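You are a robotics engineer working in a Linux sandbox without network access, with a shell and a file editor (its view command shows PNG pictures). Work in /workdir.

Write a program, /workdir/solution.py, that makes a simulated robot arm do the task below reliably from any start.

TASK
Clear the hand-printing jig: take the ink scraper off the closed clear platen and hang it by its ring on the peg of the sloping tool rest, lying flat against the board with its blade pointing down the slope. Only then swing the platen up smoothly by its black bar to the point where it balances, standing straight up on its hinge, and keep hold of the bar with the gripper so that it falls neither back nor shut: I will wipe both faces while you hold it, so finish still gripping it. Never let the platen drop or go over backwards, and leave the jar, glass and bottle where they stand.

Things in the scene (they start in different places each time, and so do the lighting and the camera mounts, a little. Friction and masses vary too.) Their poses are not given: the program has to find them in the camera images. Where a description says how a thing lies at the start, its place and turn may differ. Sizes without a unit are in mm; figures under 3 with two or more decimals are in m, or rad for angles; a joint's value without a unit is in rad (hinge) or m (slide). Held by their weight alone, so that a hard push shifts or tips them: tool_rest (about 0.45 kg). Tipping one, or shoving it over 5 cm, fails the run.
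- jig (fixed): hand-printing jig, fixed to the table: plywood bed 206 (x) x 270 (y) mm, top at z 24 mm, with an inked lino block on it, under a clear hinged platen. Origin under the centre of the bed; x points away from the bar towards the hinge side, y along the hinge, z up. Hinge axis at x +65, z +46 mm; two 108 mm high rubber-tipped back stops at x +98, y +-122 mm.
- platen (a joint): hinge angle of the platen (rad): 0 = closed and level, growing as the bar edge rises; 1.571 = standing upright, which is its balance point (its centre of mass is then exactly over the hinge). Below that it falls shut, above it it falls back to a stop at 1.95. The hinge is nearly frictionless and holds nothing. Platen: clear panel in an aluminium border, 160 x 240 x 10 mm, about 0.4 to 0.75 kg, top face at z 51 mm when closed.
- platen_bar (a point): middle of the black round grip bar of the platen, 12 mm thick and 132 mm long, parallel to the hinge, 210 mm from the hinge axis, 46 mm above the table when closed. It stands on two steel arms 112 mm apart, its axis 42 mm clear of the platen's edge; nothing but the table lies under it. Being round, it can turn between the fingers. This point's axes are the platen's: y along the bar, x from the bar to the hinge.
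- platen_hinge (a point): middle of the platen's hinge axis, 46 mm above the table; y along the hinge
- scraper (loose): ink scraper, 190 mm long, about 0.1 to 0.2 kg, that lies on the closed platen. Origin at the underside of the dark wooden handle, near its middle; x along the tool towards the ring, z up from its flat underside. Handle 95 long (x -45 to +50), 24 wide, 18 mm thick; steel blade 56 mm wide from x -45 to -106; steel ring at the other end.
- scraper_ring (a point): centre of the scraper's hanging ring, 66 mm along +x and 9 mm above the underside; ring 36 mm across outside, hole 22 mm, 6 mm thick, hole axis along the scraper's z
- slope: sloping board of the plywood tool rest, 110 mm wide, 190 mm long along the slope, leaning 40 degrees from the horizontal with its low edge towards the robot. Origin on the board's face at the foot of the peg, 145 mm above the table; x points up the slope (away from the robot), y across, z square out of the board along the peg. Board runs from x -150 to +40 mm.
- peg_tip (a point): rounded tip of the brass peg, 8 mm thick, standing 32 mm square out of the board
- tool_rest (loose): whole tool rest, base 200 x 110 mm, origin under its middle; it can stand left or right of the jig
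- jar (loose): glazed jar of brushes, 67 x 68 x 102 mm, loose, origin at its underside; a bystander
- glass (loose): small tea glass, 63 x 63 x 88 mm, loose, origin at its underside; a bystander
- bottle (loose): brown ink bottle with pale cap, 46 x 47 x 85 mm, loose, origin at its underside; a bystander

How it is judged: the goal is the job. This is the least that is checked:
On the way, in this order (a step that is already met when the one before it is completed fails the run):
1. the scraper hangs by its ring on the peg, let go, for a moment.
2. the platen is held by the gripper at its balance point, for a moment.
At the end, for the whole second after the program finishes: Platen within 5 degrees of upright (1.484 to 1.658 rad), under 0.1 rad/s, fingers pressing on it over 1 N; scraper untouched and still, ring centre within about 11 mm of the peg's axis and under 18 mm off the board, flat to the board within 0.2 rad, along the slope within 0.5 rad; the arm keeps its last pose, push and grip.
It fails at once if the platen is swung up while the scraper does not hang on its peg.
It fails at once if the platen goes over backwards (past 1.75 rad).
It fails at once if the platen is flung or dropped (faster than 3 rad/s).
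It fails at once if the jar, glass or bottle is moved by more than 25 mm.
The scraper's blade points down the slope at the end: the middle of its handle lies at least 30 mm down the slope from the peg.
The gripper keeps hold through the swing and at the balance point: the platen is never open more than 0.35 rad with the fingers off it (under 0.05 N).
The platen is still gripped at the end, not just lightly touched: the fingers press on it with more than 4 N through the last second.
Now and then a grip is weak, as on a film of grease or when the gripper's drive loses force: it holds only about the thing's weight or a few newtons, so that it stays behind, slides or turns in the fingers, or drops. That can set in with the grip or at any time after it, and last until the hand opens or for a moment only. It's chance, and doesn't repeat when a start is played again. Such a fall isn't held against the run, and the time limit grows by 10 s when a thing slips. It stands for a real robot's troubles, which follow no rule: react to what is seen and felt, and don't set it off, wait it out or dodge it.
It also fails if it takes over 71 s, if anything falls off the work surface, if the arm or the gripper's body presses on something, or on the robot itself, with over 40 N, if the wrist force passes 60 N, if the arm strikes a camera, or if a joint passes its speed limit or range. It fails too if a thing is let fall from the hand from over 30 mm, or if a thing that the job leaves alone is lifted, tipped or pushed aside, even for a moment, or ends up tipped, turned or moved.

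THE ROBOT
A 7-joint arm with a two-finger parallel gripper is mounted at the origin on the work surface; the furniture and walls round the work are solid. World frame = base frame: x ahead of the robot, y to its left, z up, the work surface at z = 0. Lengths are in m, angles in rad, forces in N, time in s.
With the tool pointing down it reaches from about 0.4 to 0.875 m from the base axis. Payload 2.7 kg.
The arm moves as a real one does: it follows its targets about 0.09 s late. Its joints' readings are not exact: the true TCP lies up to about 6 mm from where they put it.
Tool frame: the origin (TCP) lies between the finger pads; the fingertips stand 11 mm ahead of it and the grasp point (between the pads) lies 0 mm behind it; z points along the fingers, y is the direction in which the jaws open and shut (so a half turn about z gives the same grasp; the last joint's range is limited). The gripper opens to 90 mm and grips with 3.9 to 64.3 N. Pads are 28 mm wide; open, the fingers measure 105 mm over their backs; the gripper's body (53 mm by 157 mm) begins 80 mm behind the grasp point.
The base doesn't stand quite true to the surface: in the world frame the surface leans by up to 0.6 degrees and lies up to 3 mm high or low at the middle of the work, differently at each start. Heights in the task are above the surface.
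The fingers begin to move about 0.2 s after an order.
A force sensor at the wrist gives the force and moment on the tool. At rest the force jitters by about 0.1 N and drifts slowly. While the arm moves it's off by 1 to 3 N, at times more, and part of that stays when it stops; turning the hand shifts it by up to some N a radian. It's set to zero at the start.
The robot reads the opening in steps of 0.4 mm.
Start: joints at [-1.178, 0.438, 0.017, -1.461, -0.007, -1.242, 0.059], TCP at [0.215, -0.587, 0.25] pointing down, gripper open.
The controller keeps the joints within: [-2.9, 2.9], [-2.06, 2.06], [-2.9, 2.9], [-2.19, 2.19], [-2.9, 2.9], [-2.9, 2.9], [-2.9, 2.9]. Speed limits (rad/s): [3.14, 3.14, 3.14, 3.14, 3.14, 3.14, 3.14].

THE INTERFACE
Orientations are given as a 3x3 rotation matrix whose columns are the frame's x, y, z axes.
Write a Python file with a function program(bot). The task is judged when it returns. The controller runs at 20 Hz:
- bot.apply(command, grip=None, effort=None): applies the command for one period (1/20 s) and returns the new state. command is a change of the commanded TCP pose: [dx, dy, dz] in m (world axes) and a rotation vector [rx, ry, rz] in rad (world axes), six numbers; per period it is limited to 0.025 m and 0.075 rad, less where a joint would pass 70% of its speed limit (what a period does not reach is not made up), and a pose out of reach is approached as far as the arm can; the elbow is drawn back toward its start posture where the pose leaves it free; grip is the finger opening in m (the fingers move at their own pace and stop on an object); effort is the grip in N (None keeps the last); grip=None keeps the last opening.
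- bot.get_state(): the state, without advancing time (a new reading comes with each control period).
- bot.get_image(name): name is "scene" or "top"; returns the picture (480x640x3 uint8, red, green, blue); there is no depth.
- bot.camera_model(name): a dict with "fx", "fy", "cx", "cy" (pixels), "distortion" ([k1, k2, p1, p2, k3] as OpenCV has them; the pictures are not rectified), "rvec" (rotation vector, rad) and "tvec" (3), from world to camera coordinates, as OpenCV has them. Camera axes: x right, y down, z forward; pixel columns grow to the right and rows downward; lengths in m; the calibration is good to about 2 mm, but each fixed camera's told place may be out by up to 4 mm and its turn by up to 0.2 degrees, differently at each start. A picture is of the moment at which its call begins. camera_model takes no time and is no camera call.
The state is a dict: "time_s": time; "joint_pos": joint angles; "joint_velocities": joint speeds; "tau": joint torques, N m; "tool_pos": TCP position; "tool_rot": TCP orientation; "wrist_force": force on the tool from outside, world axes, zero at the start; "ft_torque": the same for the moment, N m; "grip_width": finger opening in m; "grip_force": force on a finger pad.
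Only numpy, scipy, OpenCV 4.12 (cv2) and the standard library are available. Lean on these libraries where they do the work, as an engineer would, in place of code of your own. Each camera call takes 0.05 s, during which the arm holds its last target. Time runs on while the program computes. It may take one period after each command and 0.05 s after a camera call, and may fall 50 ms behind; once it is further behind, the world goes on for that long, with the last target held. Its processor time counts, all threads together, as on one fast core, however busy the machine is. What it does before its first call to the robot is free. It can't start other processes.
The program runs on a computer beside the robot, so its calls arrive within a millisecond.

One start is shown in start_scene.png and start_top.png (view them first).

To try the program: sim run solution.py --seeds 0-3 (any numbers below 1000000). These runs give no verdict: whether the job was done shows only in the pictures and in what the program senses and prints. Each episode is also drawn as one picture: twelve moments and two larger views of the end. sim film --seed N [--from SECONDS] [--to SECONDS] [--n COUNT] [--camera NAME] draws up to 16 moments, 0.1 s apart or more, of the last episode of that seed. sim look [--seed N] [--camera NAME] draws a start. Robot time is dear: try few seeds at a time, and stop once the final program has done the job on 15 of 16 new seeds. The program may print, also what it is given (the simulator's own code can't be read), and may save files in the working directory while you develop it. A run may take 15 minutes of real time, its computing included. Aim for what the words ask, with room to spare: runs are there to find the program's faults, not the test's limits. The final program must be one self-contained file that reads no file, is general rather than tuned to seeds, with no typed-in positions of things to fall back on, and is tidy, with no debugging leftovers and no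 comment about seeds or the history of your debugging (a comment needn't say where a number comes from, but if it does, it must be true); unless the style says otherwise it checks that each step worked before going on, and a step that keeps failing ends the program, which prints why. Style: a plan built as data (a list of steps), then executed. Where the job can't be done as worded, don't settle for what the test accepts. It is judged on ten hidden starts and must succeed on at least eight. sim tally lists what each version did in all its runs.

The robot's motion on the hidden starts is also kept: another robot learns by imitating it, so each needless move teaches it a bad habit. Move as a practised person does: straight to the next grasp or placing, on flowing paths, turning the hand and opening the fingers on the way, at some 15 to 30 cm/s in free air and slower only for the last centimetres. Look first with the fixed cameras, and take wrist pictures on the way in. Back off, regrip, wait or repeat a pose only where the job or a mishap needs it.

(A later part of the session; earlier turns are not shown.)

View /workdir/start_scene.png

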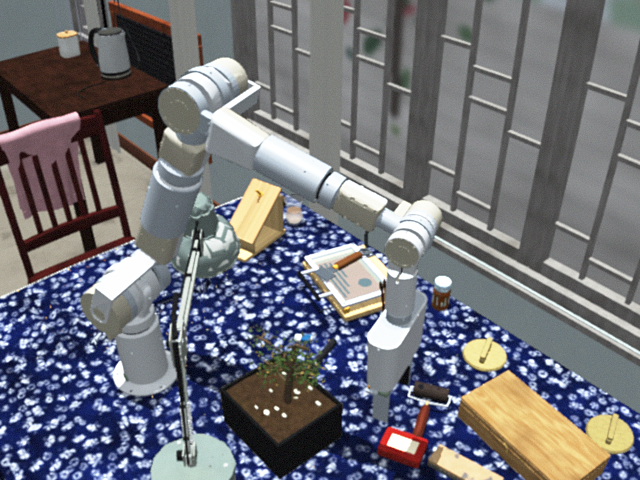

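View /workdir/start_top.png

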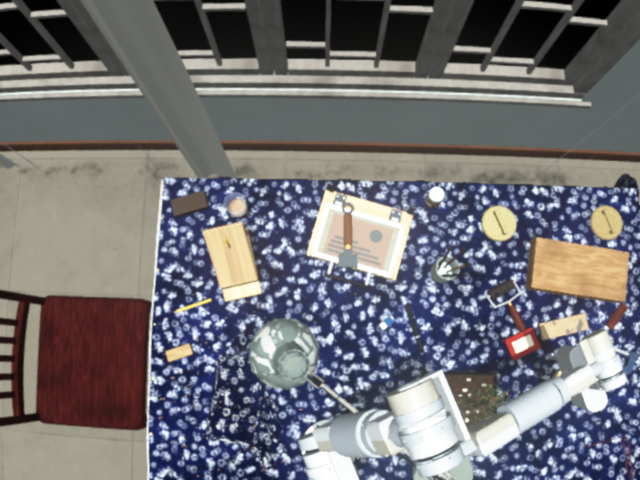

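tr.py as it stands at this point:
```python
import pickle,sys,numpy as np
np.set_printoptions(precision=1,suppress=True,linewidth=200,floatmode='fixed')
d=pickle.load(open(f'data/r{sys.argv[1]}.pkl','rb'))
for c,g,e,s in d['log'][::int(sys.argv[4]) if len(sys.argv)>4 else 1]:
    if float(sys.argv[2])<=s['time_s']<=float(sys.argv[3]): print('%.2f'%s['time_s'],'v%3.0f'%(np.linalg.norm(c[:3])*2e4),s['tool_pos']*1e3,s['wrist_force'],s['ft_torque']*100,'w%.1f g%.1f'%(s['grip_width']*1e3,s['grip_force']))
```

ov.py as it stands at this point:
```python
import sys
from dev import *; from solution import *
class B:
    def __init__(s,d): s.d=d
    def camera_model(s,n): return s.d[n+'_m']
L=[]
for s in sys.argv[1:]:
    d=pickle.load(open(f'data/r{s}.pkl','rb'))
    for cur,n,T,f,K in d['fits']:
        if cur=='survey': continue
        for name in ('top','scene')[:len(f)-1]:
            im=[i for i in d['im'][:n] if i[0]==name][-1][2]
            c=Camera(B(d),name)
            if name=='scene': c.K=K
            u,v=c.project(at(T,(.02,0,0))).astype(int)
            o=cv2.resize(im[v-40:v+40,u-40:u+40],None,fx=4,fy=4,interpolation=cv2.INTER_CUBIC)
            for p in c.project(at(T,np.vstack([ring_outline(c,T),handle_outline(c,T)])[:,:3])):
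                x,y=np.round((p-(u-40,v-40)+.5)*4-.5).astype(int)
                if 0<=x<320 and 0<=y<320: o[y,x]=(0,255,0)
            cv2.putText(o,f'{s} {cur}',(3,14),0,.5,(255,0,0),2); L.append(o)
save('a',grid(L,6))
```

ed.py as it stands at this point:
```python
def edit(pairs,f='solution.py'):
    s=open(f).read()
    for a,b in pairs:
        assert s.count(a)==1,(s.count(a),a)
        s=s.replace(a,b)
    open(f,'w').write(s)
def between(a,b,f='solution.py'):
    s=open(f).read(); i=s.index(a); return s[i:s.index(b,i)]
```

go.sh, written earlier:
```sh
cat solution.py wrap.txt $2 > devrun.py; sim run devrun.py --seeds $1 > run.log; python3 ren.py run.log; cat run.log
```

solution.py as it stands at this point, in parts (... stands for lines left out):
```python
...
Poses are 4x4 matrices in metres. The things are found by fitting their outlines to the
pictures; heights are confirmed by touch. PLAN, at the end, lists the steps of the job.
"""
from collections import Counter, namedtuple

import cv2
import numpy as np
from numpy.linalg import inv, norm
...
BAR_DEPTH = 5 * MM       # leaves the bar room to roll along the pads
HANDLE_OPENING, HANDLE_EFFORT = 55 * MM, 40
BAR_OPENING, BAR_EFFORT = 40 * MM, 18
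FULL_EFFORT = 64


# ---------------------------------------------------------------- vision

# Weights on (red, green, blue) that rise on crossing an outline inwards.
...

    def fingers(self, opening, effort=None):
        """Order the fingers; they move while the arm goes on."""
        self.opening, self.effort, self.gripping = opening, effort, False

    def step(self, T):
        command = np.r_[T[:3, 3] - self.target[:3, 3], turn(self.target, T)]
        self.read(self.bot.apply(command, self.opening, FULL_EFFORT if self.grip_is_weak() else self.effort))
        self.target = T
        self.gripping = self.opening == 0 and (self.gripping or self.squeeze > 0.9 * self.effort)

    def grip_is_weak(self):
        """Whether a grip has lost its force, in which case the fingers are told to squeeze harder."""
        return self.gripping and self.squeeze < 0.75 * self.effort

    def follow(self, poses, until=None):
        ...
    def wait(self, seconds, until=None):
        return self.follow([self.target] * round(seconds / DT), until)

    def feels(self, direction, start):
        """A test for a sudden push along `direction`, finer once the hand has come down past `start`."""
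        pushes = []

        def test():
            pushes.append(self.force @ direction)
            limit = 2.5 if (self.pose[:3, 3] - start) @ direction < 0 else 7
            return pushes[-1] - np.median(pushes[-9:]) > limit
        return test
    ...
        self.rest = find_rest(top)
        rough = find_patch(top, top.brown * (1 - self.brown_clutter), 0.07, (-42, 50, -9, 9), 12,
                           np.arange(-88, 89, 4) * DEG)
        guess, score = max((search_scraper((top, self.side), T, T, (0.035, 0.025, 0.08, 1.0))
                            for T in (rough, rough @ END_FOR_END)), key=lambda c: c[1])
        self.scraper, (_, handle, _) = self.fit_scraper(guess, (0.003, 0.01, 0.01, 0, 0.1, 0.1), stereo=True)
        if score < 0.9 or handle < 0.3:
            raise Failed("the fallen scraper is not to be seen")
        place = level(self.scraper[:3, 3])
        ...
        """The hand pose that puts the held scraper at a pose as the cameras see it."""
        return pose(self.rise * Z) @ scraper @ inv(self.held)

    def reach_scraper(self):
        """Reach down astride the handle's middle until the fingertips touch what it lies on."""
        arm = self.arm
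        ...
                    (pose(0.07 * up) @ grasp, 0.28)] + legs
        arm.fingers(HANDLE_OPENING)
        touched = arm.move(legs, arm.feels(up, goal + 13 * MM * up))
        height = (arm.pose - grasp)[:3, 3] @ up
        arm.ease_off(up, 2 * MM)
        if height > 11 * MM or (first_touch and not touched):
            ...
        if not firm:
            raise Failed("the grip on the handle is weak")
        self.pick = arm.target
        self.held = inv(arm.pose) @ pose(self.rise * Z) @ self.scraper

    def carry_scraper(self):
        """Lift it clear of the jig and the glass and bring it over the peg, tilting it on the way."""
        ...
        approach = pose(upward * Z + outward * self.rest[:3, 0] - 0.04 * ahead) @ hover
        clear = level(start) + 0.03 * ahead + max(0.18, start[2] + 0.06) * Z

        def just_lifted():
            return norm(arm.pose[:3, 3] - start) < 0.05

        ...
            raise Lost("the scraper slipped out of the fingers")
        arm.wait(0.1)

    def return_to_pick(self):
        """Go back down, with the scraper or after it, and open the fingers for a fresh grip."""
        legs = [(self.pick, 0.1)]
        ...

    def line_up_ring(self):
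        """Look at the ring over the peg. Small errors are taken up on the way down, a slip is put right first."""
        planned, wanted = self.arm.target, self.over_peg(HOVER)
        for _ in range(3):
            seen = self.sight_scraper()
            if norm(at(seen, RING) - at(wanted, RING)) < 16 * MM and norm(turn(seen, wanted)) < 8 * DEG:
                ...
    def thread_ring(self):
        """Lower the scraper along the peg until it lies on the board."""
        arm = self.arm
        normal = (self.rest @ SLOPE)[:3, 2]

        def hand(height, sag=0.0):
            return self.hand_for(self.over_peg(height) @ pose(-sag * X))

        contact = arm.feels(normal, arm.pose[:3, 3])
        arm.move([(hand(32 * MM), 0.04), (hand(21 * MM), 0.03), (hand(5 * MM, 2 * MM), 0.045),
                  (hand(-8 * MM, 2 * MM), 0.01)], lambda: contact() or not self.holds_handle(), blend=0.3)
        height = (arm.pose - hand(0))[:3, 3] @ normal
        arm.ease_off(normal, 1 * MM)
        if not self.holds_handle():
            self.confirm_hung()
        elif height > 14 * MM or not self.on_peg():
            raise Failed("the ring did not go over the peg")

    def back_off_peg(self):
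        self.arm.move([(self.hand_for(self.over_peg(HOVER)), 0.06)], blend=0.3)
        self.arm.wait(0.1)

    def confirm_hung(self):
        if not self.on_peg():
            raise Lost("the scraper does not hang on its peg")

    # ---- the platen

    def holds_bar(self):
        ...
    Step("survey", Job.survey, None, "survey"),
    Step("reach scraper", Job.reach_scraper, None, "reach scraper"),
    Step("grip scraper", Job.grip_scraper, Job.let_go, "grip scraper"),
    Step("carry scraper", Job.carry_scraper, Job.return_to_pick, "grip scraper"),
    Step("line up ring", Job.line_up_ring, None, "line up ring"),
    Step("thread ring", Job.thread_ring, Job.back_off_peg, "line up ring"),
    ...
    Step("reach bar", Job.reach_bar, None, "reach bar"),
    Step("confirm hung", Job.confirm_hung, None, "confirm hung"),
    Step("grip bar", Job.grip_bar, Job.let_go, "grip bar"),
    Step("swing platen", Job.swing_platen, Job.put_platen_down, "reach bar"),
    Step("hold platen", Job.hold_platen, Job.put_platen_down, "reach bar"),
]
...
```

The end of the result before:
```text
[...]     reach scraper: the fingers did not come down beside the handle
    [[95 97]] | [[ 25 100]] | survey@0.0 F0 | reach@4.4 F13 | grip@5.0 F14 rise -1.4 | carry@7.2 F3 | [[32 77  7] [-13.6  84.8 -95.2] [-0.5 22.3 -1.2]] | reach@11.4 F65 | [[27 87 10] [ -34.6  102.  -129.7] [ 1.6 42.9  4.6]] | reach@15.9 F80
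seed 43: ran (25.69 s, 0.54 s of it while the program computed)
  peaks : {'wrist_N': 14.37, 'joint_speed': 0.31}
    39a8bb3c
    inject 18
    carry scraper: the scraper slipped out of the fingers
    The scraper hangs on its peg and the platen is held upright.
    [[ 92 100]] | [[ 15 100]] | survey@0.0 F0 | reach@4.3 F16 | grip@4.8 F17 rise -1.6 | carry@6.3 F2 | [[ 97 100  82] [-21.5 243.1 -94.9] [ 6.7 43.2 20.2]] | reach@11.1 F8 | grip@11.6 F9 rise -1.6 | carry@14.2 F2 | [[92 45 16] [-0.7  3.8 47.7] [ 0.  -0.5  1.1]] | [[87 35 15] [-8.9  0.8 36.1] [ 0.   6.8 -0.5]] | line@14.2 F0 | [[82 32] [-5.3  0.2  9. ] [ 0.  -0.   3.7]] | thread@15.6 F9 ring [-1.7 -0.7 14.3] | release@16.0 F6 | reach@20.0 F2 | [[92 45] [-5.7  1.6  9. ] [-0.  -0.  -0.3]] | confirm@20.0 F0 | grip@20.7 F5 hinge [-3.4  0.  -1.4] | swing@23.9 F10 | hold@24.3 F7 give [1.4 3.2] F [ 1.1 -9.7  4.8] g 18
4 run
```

```bash
cd /workdir; python3 tr.py 42 10.6 11.8; python3 ov.py 40 41 42 43; sim film --seed 42 --from 6.5 --to 12 --n 12
```

View /workdir/pics/a.png

```text
10.61 v280 [ 491.1 -203.2  211.9] [0.1 0.1 1.0] [ 1.3 -7.7  0.2] w55.1 g0.0
10.66 v279 [ 484.7 -208.4  200.5] [0.6 0.5 0.6] [ 2.1 -8.5  0.7] w55.1 g0.0
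10.71 v276 [ 478.3 -213.6  189.2] [-0.6  0.2 -0.6] [ 2.5 -8.1  0.6] w55.1 g0.0
10.76 v269 [ 472.0 -218.7  177.9] [-0.7 -0.0  0.3] [ 1.8 -7.6  0.5] w55.1 g0.0
10.81 v256 [ 465.9 -223.8  166.7] [-0.6 -1.3  0.0] [ 1.3 -9.0 -0.1] w55.1 g0.0
10.86 v239 [ 460.1 -228.5  155.7] [-1.5 -1.1  2.1] [ 0.7 -8.5 -0.3] w55.1 g0.0
10.91 v218 [ 455.0 -232.8  145.0] [-0.5  0.1 -0.6] [-0.0 -7.4  0.1] w55.1 g0.0
10.96 v196 [ 450.8 -236.5  134.8] [-0.1 -0.4  0.9] [ 0.0 -7.1  0.1] w55.1 g0.0
11.01 v178 [ 447.7 -239.5  125.1] [-0.7 -0.5  0.3] [-0.3 -7.1 -1.3] w55.1 g0.0
11.06 v164 [ 445.9 -241.4  116.0] [-1.1  0.9  2.0] [21.4 -5.7 -0.9] w55.1 g0.8
11.11 v153 [ 445.3 -242.6  107.5] [-1.4  0.2  1.6] [16.1 -4.5 -0.8] w55.1 g0.6
11.16 v145 [ 445.8 -243.3   99.5] [-0.9 -0.4  0.2] [14.9 -2.2 -3.6] w55.1 g0.6
11.21 v134 [ 447.0 -243.9   91.9] [-1.0  0.7  0.6] [14.6 -3.8 -1.9] w55.1 g0.6
11.26 v121 [ 448.1 -244.7   84.6] [-0.5  0.9  2.1] [14.9 -8.5 -2.2] w55.1 g0.6
11.31 v104 [ 448.8 -245.8   78.0] [-0.7  3.5  8.7] [-11.8 -21.4  -3.9] w55.1 g4.6
11.36 v238 [ 450.1 -248.1   76.7] [-4.4 13.5 63.2] [-83.6  19.5 -42.9] w54.7 g29.9
11.41 v  1 [ 449.8 -248.8   77.2] [0.5 2.2 6.3] [  4.3 -33.9  -0.4] w55.1 g5.2
11.46 v  5 [ 448.8 -249.2   77.4] [-0.6  0.5  0.6] [ 10.4 -13.7  -1.1] w55.1 g0.3
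11.51 v 13 [ 447.9 -249.4   77.2] [-0.5  0.7 -0.1] [ 14.1 -14.4   0.0] w55.1 g0.3
11.56 v 27 [ 446.9 -249.5   77.2] [-0.1  1.0 -0.3] [ 11.7 -14.8  -0.2] w55.1 g0.2
11.61 v 44 [ 445.6 -249.6   77.7] [-0.4  0.6  0.2] [  2.3 -11.6   0.6] w52.4 g0.0
11.66 v 65 [ 444.3 -249.4   78.9] [-0.8  1.0 -0.4] [  2.8 -12.4  -0.9] w47.7 g0.0
11.71 v 88 [ 442.7 -249.0   81.2] [-0.6  0.5 -0.1] [  2.2 -13.9   0.1] w42.7 g0.0
11.76 v113 [ 441.3 -248.6   84.7] [-1.5  1.2 -1.4] [ 4.8 -8.4 -0.8] w41.1 g0.0
picture: /workdir/pics/part_0_42.png
```

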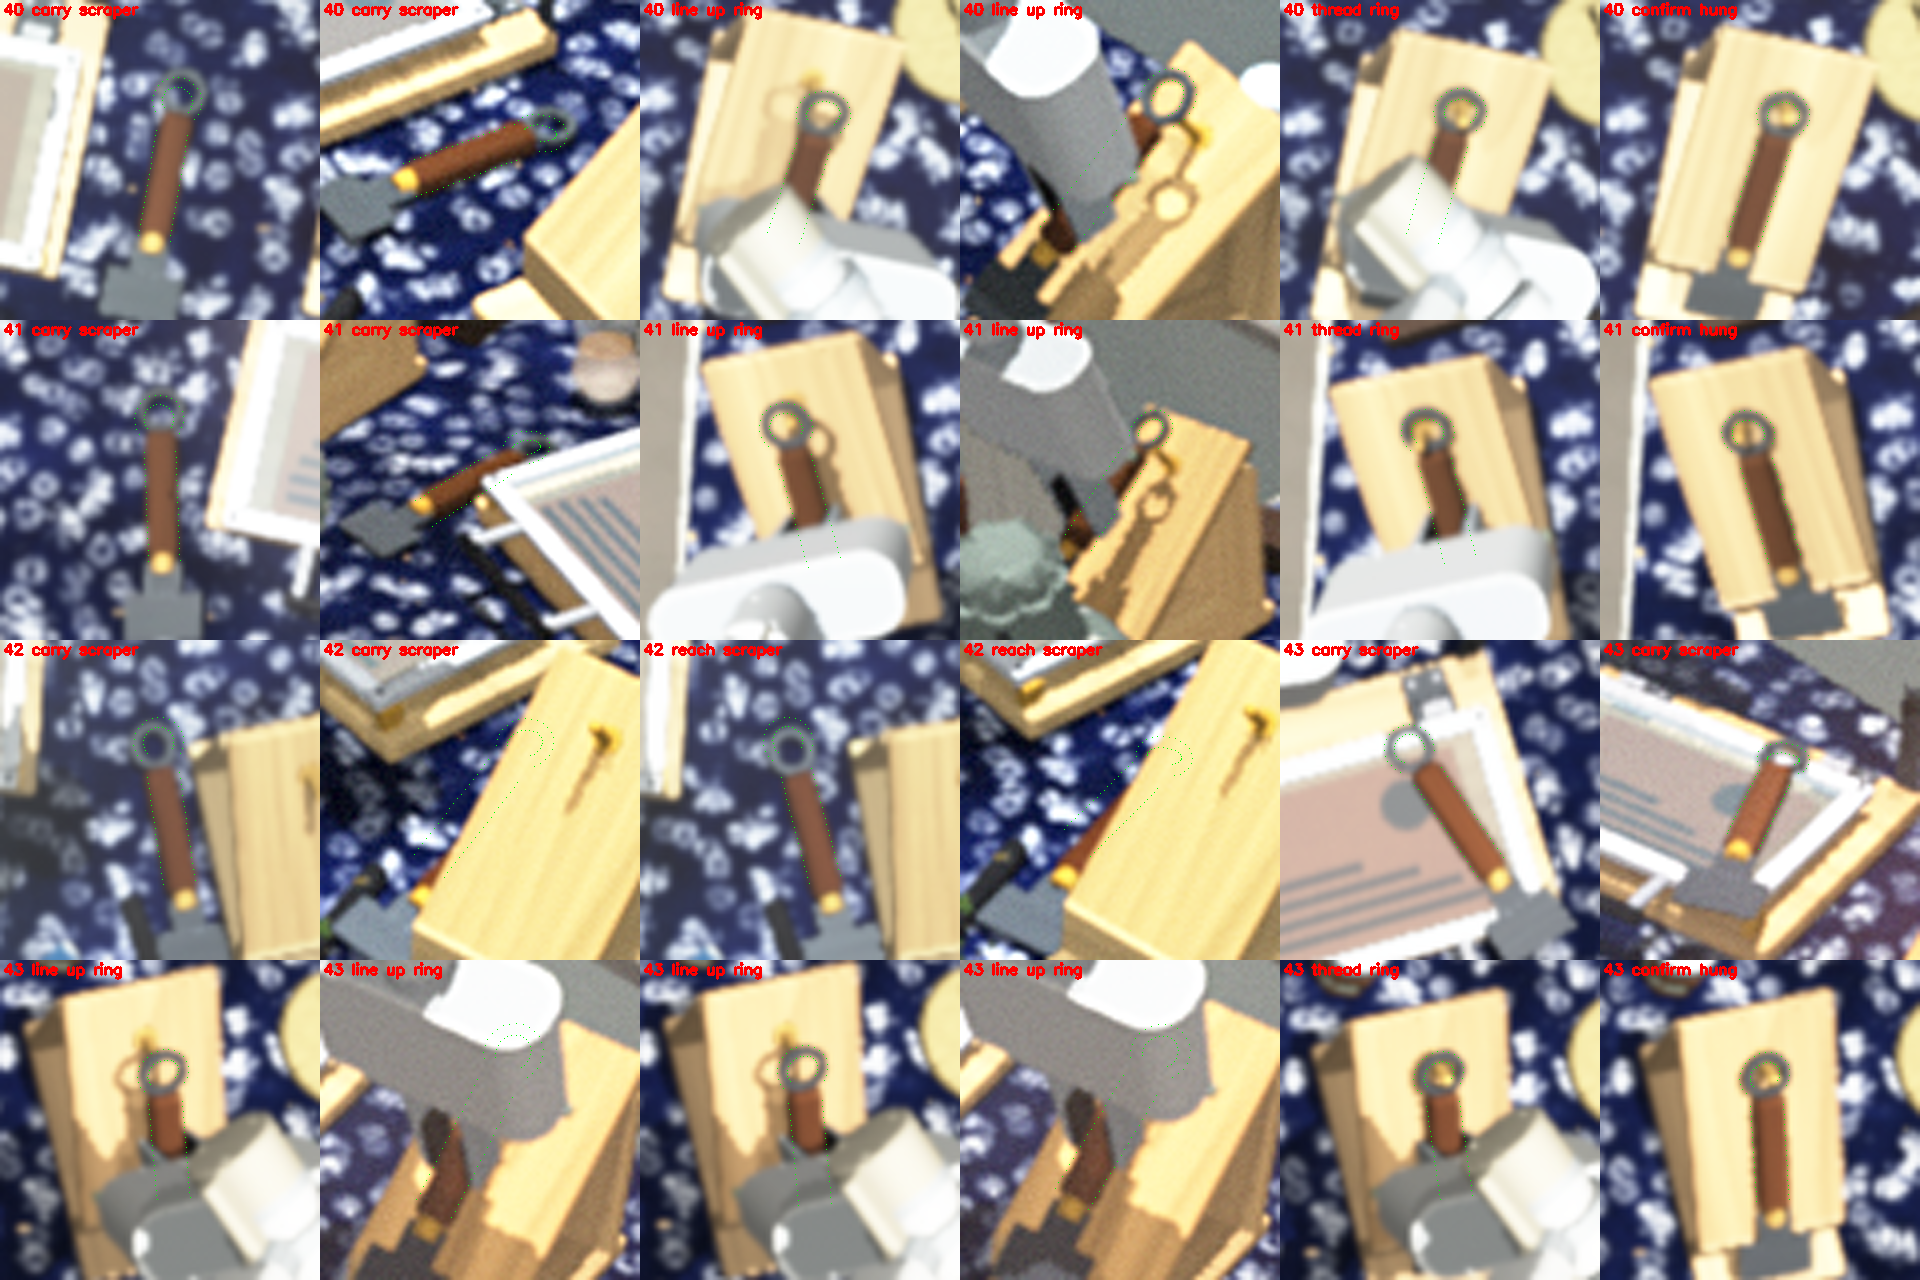

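```bash
cd /workdir; cp solution.py v3.py; python3 - <<'E'
from ed import *
edit([
("FULL_EFFORT = 64\n",""),
("FULL_EFFORT if self.grip_is_weak() else self.effort","self.effort"),
('''        """Whether a grip has lost its force, in which case the fingers are told to squeeze harder."""\n''',""),
(between("        guess, score = max((search_scraper","        if score < 0.9"),'''        # It is taken to lie flat on the table or the platen unless the pictures clearly show it propped up.
        ray = rough[:3, 3] - top.centre
        floor = PLATEN_TOP if inside_jig(self.jig, level(rough[:3, 3]), 0) else 0
        flat = pose(ray * (floor + RING[2] - rough[2, 3]) / ray[2] - RING[2] * Z) @ rough
        candidates = []
        for start, spans, bonus, freedom in ((flat, (0.02, 0.01, 0.002, 0.01), 0.4, (0.003, 0.01, 0.002, 0, 0.01, 0.1)),
                                             (rough, (0.035, 0.025, 0.08, 1.0), 0, (0.003, 0.01, 0.01, 0, 0.1, 0.1))):
            for T in (start, start @ END_FOR_END):
                guess, score = search_scraper((top, self.side), T, T, spans)
                candidates.append((score + bonus, guess, freedom))
        score, guess, freedom = max(candidates, key=lambda c: c[0])
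        self.scraper, (_, handle, _) = self.fit_scraper(guess, freedom, stereo=True)
'''),
("# ---------------------------------------------------------------- vision",'''def inside_jig(jig, points, margin):
    return np.all(abs(at(inv(jig), points)) < np.array([0.103, 0.125, PLATEN_TOP]) + margin, axis=-1)


def inside_rest(rest, points, margin):
    x, y, _ = at(inv(rest), points).T
    return (abs(x + 0.04) < 0.08 + margin) & (abs(y) < 0.055 + margin) & (at(inv(rest @ SLOPE), points)[:, 2] < margin)


# ---------------------------------------------------------------- vision'''),
(between("    def reach_scraper","        height = (arm.pose - grasp)"),'''    def choose_grasp(self, opening):
        """A grasp on the handle's middle or, where the scraper has fallen beside something, the nearest clear one.

        Returns the hand's pose, and the scraper's once the jaws have squared it up.
        """
        # Part of the slope's angle is taken up here: enough to spare the elbow at a near tool rest,
        # little enough at a far one that the wrist does not hide the ring from the top camera.
        lean = np.interp(norm(self.rest[:2, 3]), (0.53, 0.68), (32, 18)) * DEG
        pad_corner = (11 * np.cos(lean) + 14 * np.sin(lean)) * MM
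        finger, body = opening / MM / 2 + 8, 78
        hull = np.array([(x, y, z) for x in (-14, 14) for y in (-finger, finger) for z in (5, -30)]
                        + [(x, y, z) for x in (-22, 22) for y in (-body, -40, 40, body) for z in (-80, -120)]) * MM
        for shift, roll in product((-4, -25), (0, 10, -10, 20, -20)):
            squared = self.scraper @ pose(RING[2] * Z, roll * DEG * X) @ pose(-RING[2] * Z)
            grasp = squared @ pose((shift * MM, 0, pad_corner), lean * Y) @ pose(rotvec=np.pi * X)
            points = at(grasp, hull)
            off_board = (points - self.scraper[:3, 3]) @ self.scraper[:3, 2] > 20 * MM
            if not np.any(off_board & (inside_rest(self.rest, points, 6 * MM) | inside_jig(self.jig, points, 4 * MM))):
                return grasp, squared
        raise Failed("there is no room for the hand round the handle")

    def reach_scraper(self):
        """Reach down astride the handle until the fingertips touch what it lies on."""
        arm = self.arm
        first_touch = self.rise is None
        opening, speed, lowest = ((HANDLE_OPENING, 0.15, -18 * MM) if first_touch
                                  else (BAR_OPENING + 6 * MM, 0.06, self.rise - 5 * MM))
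        grasp, self.squared = self.choose_grasp(opening)
        here, goal, up = arm.target[:3, 3], grasp[:3, 3], self.squared[:3, 2]
        away = level(here - goal)
        over = level(goal) + min(0.11, norm(away) / 2) * unit(away) + TRAVEL_HEIGHT * Z
        arm.fingers(opening)
        touched = arm.move([(level(2 * here + over) / 3 + TRAVEL_HEIGHT * Z, 0.3), (over, 0.3),
                            (pose((0.07 if first_touch else 0.12) * up) @ grasp, 0.28),
                            (pose(10 * MM * up) @ grasp, speed), (pose(lowest * up) @ grasp, 0.02)],
                           arm.feels(up, goal + 13 * MM * up))
'''),
("pose(self.rise * Z) @ self.scraper\n","pose(self.rise * Z) @ self.squared\n"),
("from collections import Counter, namedtuple\n","from collections import Counter, namedtuple\nfrom itertools import product\n"),
(between("        def just_lifted","    def return_to_pick"),'''        normal = (self.rest @ SLOPE)[:3, 2]
        bumped = arm.feels(normal)
        weakened = False

        def just_lifted():
            return norm(arm.pose[:3, 3] - start) < 0.05

        def trouble():
            # After a weak moment it may hang askew, so the hand stops short of the peg to look.
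            nonlocal weakened
            weakened |= arm.grip_is_weak()
            arriving = norm((arm.target - hover)[:3, 3]) < 0.06
            return bumped() and arriving or weakened and (just_lifted() or arriving) or not self.holds_handle()

        legs = [(pose(0.03 * Z) @ arm.target, 0.12), (clear, 0.22), (approach, 0.25), (above, 0.2), (hover, 0.1)]
        if arm.move(legs, trouble):
            if just_lifted():
                raise Failed("the grip gave way on lifting")
            arm.wait(0.2)
        arm.wait(0.1)
        if not self.holds_handle():
            raise Lost("the scraper slipped out of the fingers")

'''),
("    def feels(self, direction, start):","    def feels(self, direction, start=None):"),
("limit = 2.5 if (self.pose","limit = 2.5 if start is not None and (self.pose"),
("        planned, wanted = self.arm.target, self.over_peg(HOVER)\n","        wanted = self.over_peg(HOVER)\n        planned = self.hand_for(wanted)\n"),
])
E
cat > h_turn.txt <<'E'
_g=Job.grip_scraper
def _grip(job):
    _g(job)
    if not hasattr(job,'inj'):
        job.inj=[(-14,0),(14,0),(0,15),(-9,-14)][job.arm.bot.key%4]; print('inject',job.inj)
        job.held=pose(rotvec=job.inj[0]*DEG*Y)@job.held@pose(job.inj[1]*MM*X)
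PLAN[2]=PLAN[2]._replace(action=_grip)
_r=Arm.read
def _read(a,st):
    _r(a,st); s=a.bot
    if not s.log: return
    k=len(s.log)-s.n0
    if s.cur=='carry scraper' and k==25 and not hasattr(s,'c'): s.c=1; a.squeeze=10
    if s.cur=='swing platen' and k==(8,30)[s.key//4%2] and not hasattr(s,'w'): s.w=1; print('weak bar',k)
    if getattr(s,'w',0)==1:
        a.squeeze=min(a.squeeze,3)
        if a.width>.02: s.w=2
Arm.read=_read
E
bash go.sh 44-47 h_turn.txt; bash go.sh 42 h_drop.txt; bash go.sh 48-49 h_drop.txt; python3 ov.py 44 45 46 47 48 49
```

View /workdir/pics/a.png

```text
seed 44: ran (24.93 s, 0.23 s of it while the program computed)
  peaks : {'wrist_N': 18.44, 'joint_speed': 0.35}
    f0693d5a
    inject (0, 15)
    weak bar 8
    swing platen: the grip on the bar gave way
    The scraper hangs on its peg and the platen is held upright.
    [[100 100]] | [[ 7 95]] | survey@0.0 F0 | reach@4.4 F13 | grip@4.9 F14 rise -4.7 | carry@7.3 F3 | [[100  40  32] [21.4 31.1 85.5] [-0.2  0.2  0.8]] | [[100  37  35] [ 0.  -2.1 49.3] [-0.1 -1.  -0.1]] | line@8.6 F2 | [[95 30] [-1.9 -0.7  9. ] [-0.  -0.  -0.2]] | thread@10.4 F3 ring [-1.3 -0.6  8.6] | release@10.8 F2 | reach@14.8 F3 | [[ 97 100] [-8.  -0.7  9. ] [-0.  -0.   0.4]] | confirm@14.8 F0 | grip@15.7 F15 hinge [-7.  -0.  -3.8] | swing@16.1 F17 | reach@19.2 F1 | [[ 97 100] [-8.  -0.7  9. ] [-0.  -0.   0.3]] | confirm@19.2 F0 | grip@19.9 F20 hinge [-6.9 -0.  -3.8] | swing@23.1 F25 | hold@23.5 F2 give [-0.   0.7] F [-1.3 -1.3  6.9] g 18
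seed 45: ran (43.31 s, 0.61 s of it while the program computed)
  peaks : {'wrist_N': 31.94, 'joint_speed': 0.28}
    cd725b6d
    inject (14, 0)
    line up ring: the ring is not to be seen
    weak bar 30
    hold platen: the bar is not held firmly
    The scraper hangs on its peg and the platen is held upright.
    [[ 97 100]] | [[ 10 100]] | survey@0.0 F0 | reach@4.5 F18 | grip@5.1 F18 rise -2.2 | carry@7.4 F3 | [[30  0 16] [37.9 26.7 82.4] [-0.1  5.1 -0.3]] | [[32  0 13] [ -7.9  13.6 164.4] [  0.2 -39.3  -0.6]] | line@7.4 F0 | [[100  97  70] [-37.  323.4 -75.6] [-0.2 39.7 -0.4]] | reach@18.4 F6 | grip@18.9 F4 rise -2.2 | carry@21.8 F13 | [[100  20  22] [ 1.1 -1.  43.6] [ 0.1 -0.1  0.2]] | line@21.8 F0 | [[95 15] [-2.1 -0.3  9. ] [ 0.   0.  -0.2]] | thread@23.5 F5 ring [-0.7 -0.2  9.8] | release@23.9 F1 | reach@27.9 F4 | [[ 97 100] [-5.8  0.9  9. ] [-0.  -0.   0.7]] | confirm@27.9 F0 | grip@28.8 F16 hinge [-6.9 -0.  -0.4] | swing@32.0 F26 | hold@32.4 F1 give [-1.2 -3.3] F [-1.4  1.2  5.8] g 3 | reach@37.6 F2 | [[100 100] [-5.8  0.8  9. ] [-0.   0.   0.7]] | confirm@37.6 F0 | grip@38.3 F16 hinge [-7.2 -0.  -0.3] | swing@41.5 F26 | hold@41.9 F1 give [-2.7 -1.3] F [-1.  -1.2  3.5] g 18
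seed 46: ran (40.68 s, 0.68 s of it while the program computed)
  peaks : {'wrist_N': 15.62, 'joint_speed': 0.32}
    4f9fd2a2
    inject (0, 15)
    thread ring: the ring did not go over the peg
    line up ring: the ring is not to be seen
    weak bar 8
    swing platen: the grip on the bar gave way
    The scraper hangs on its peg and the platen is held upright.
    [[77 97]] | [[17 92]] | survey@0.0 F0 | reach@4.4 F11 | grip@4.9 F12 rise -4.3 | carry@7.4 F3 | [[92 47 20] [32.8 21.6 87.5] [-0.1 -8.4  2.5]] | [[70  0 17] [ 2.3  0.1 55.5] [-0.1 -2.2 -0.1]] | [[72  0 18] [ 2.3  0.  55.9] [-0.1 -0.9  0.2]] | line@8.6 F2 | thread@9.2 F8 ring [ 3.6 -0.6 43.8] | [[32  0 16] [10.3  0.5 49.9] [ 0.2 -0.9  0.2]] | [[20  0 13] [-0.8  0.3 67.4] [ 0.  -8.7  1. ]] | line@9.7 F0 | [[ 87 100  77] [  58.8  301.5 -165.7] [-1.8 40.7 -4.9]] | reach@21.2 F10 | grip@21.7 F4 rise -4.3 | carry@24.8 F13 | [[95 25 26] [-2.8 -4.6 45.5] [0.  0.8 0.3]] | line@24.8 F0 | [[90 20] [-1.9  2.7  9. ] [ 0.   0.  -3.7]] | thread@26.6 F7 ring [-0.8 -0.1  9.1] | release@27.0 F5 | reach@30.9 F3 | [[92 47] [-6.7  4.2  9. ] [0.  0.  1.1]] | confirm@30.9 F0 | grip@31.5 F13 hinge [-4.7 -0.  -3.8] | swing@31.9 F9 | reach@35.0 F2 | [[92 47] [-6.7  4.2  9. ] [-0.  -0.   1.1]] | confirm@35.0 F0 | grip@35.7 F17 hinge [-4.7  0.  -3.8] | swing@38.9 F23 | hold@39.3 F1 give [-1.1 -0.4] F [-1.3  0.7  6. ] g 18
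seed 47: ran (30.72 s, 0.27 s of it while the program computed)
  peaks : {'wrist_N': 33.92, 'joint_speed': 0.32}
    53ebf2fe
    inject (0, 15)
    weak bar 30
    hold platen: the bar is not held firmly
    The scraper hangs on its peg and the platen is held upright.
    [[100 100]] | [[ 7 95]] | survey@0.0 F0 | reach@4.7 F14 | grip@5.3 F15 rise -5.7 | carry@7.6 F5 | [[97 37  8] [20.1 32.1 96.2] [-0.2 -2.1  0.7]] | [[97 35 18] [15.5 31.1 88.5] [-0.2  1.2 -0.1]] | [[90 30 52] [ 0.2 -1.6 51.1] [-0.1  0.6  0.3]] | line@8.9 F1 | [[100  35] [-2.9 -1.9  9. ] [ 0.  -0.   1.7]] | thread@10.7 F8 ring [-1.3 -2.  11.2] | release@11.1 F6 | reach@15.4 F3 | [[100 100] [-6.9 -1.   9. ] [ 0.  -0.   0.3]] | confirm@15.4 F0 | grip@16.2 F17 hinge [-5.6  0.  -4. ] | swing@19.4 F19 | hold@19.8 F1 give [ 2.3 -0.6] F [-0.6 -3.6  5.3] g 3 | reach@24.9 F2 | [[100 100] [-6.9 -1.   9. ] [-0.   0.   0.3]] | confirm@24.9 F0 | grip@25.7 F16 hinge [-5.8  0.  -3.9] | swing@28.9 F20 | hold@29.3 F1 give [ 0.7 -0.9] F [-1.  -0.6  5.7] g 18
4 run
seed 42: ran (11.27 s, 0.57 s of it while the program computed)
  peaks : {'wrist_N': 10.12, 'joint_speed': 0.36}
    e3a55d96
    inject 34
    carry scraper: the scraper slipped out of the fingers
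    reach scraper: there is no room for the hand round the handle
    reach scraper: there is no room for the hand round the handle
    reach scraper: there is no room for the hand round the handle
    reach scraper: there is no room for the hand round the handle
    Stopping: 'reach scraper' failed 4 times.
    [[95 97]] | [[ 25 100]] | survey@0.0 F0 | reach@4.4 F13 | grip@5.0 F14 rise -1.4 | carry@7.5 F3 | [[37 95  0] [ -40.4   79.3 -144.9] [-0.7 40.1 -1.8]] | reach@9.4 F0 | reach@9.4 F0 | reach@9.4 F0 | reach@9.4 F0
1 run
seed 48: ran (28.96 s, 0.56 s of it while the program computed)
  peaks : {'wrist_N': 11.77, 'joint_speed': 0.31}
    28e09582
    inject 34
    carry scraper: the scraper slipped out of the fingers
    The scraper hangs on its peg and the platen is held upright.
    [[100  97]] | [[12 90]] | survey@0.0 F0 | reach@4.9 F10 | grip@5.4 F12 rise -7.0 | carry@8.0 F4 | [[32 72 28] [-94.6 119.8 -92.1] [ 4.3 39.6 11.8]] | reach@14.2 F11 | grip@14.7 F12 rise -7.0 | carry@17.1 F4 | [[62 55 50] [ 6.2 -4.7 38.9] [0.  1.7 0.3]] | line@17.1 F0 | [[47 55] [-1.9 -1.8  9. ] [ 0.   0.  -0.3]] | thread@18.7 F4 ring [-0.9 -1.  11.4] | release@19.1 F1 | reach@23.3 F3 | [[ 92 100] [-7.3  0.6  9. ] [-0.   0.  -0.1]] | confirm@23.3 F0 | grip@24.0 F4 hinge [-2.9 -0.  -6.9] | swing@27.2 F11 | hold@27.6 F1 give [ 0.9 -0.3] F [-1.4  0.7  5.5] g 18
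seed 49: ran (28.6 s, 0.5 s of it while the program computed)
  peaks : {'wrist_N': 12.91, 'joint_speed': 0.28}
    6a45d571
    inject 26
    carry scraper: the scraper slipped out of the fingers
    The scraper hangs on its peg and the platen is held upright.
    [[ 90 100]] | [[  7 100]] | survey@0.0 F0 | reach@4.5 F13 | grip@5.1 F15 rise -2.7 | carry@7.2 F3 | [[50 72 40] [ -57.   177.1 -129.3] [ 2.7 39.4  7.3]] | reach@13.6 F9 | grip@14.0 F6 rise -2.7 | carry@16.6 F11 | [[75 15 48] [ 6.9  3.9 46.7] [0.1 1.5 0.3]] | line@16.6 F0 | [[100  17] [1.  1.5 9. ] [ 0.  -0.  -1.6]] | thread@18.6 F3 ring [-1.  -0.2  7.5] | release@19.1 F2 | reach@22.9 F5 | [[92 42] [-4.5  2.2  9. ] [0.  0.  0.5]] | confirm@22.9 F0 | grip@23.6 F4 hinge [-2.5  0.  -2.6] | swing@26.8 F11 | hold@27.2 F8 give [-3.2 -7. ] F [-0.6 -0.4  8.9] g 18
2 run
```

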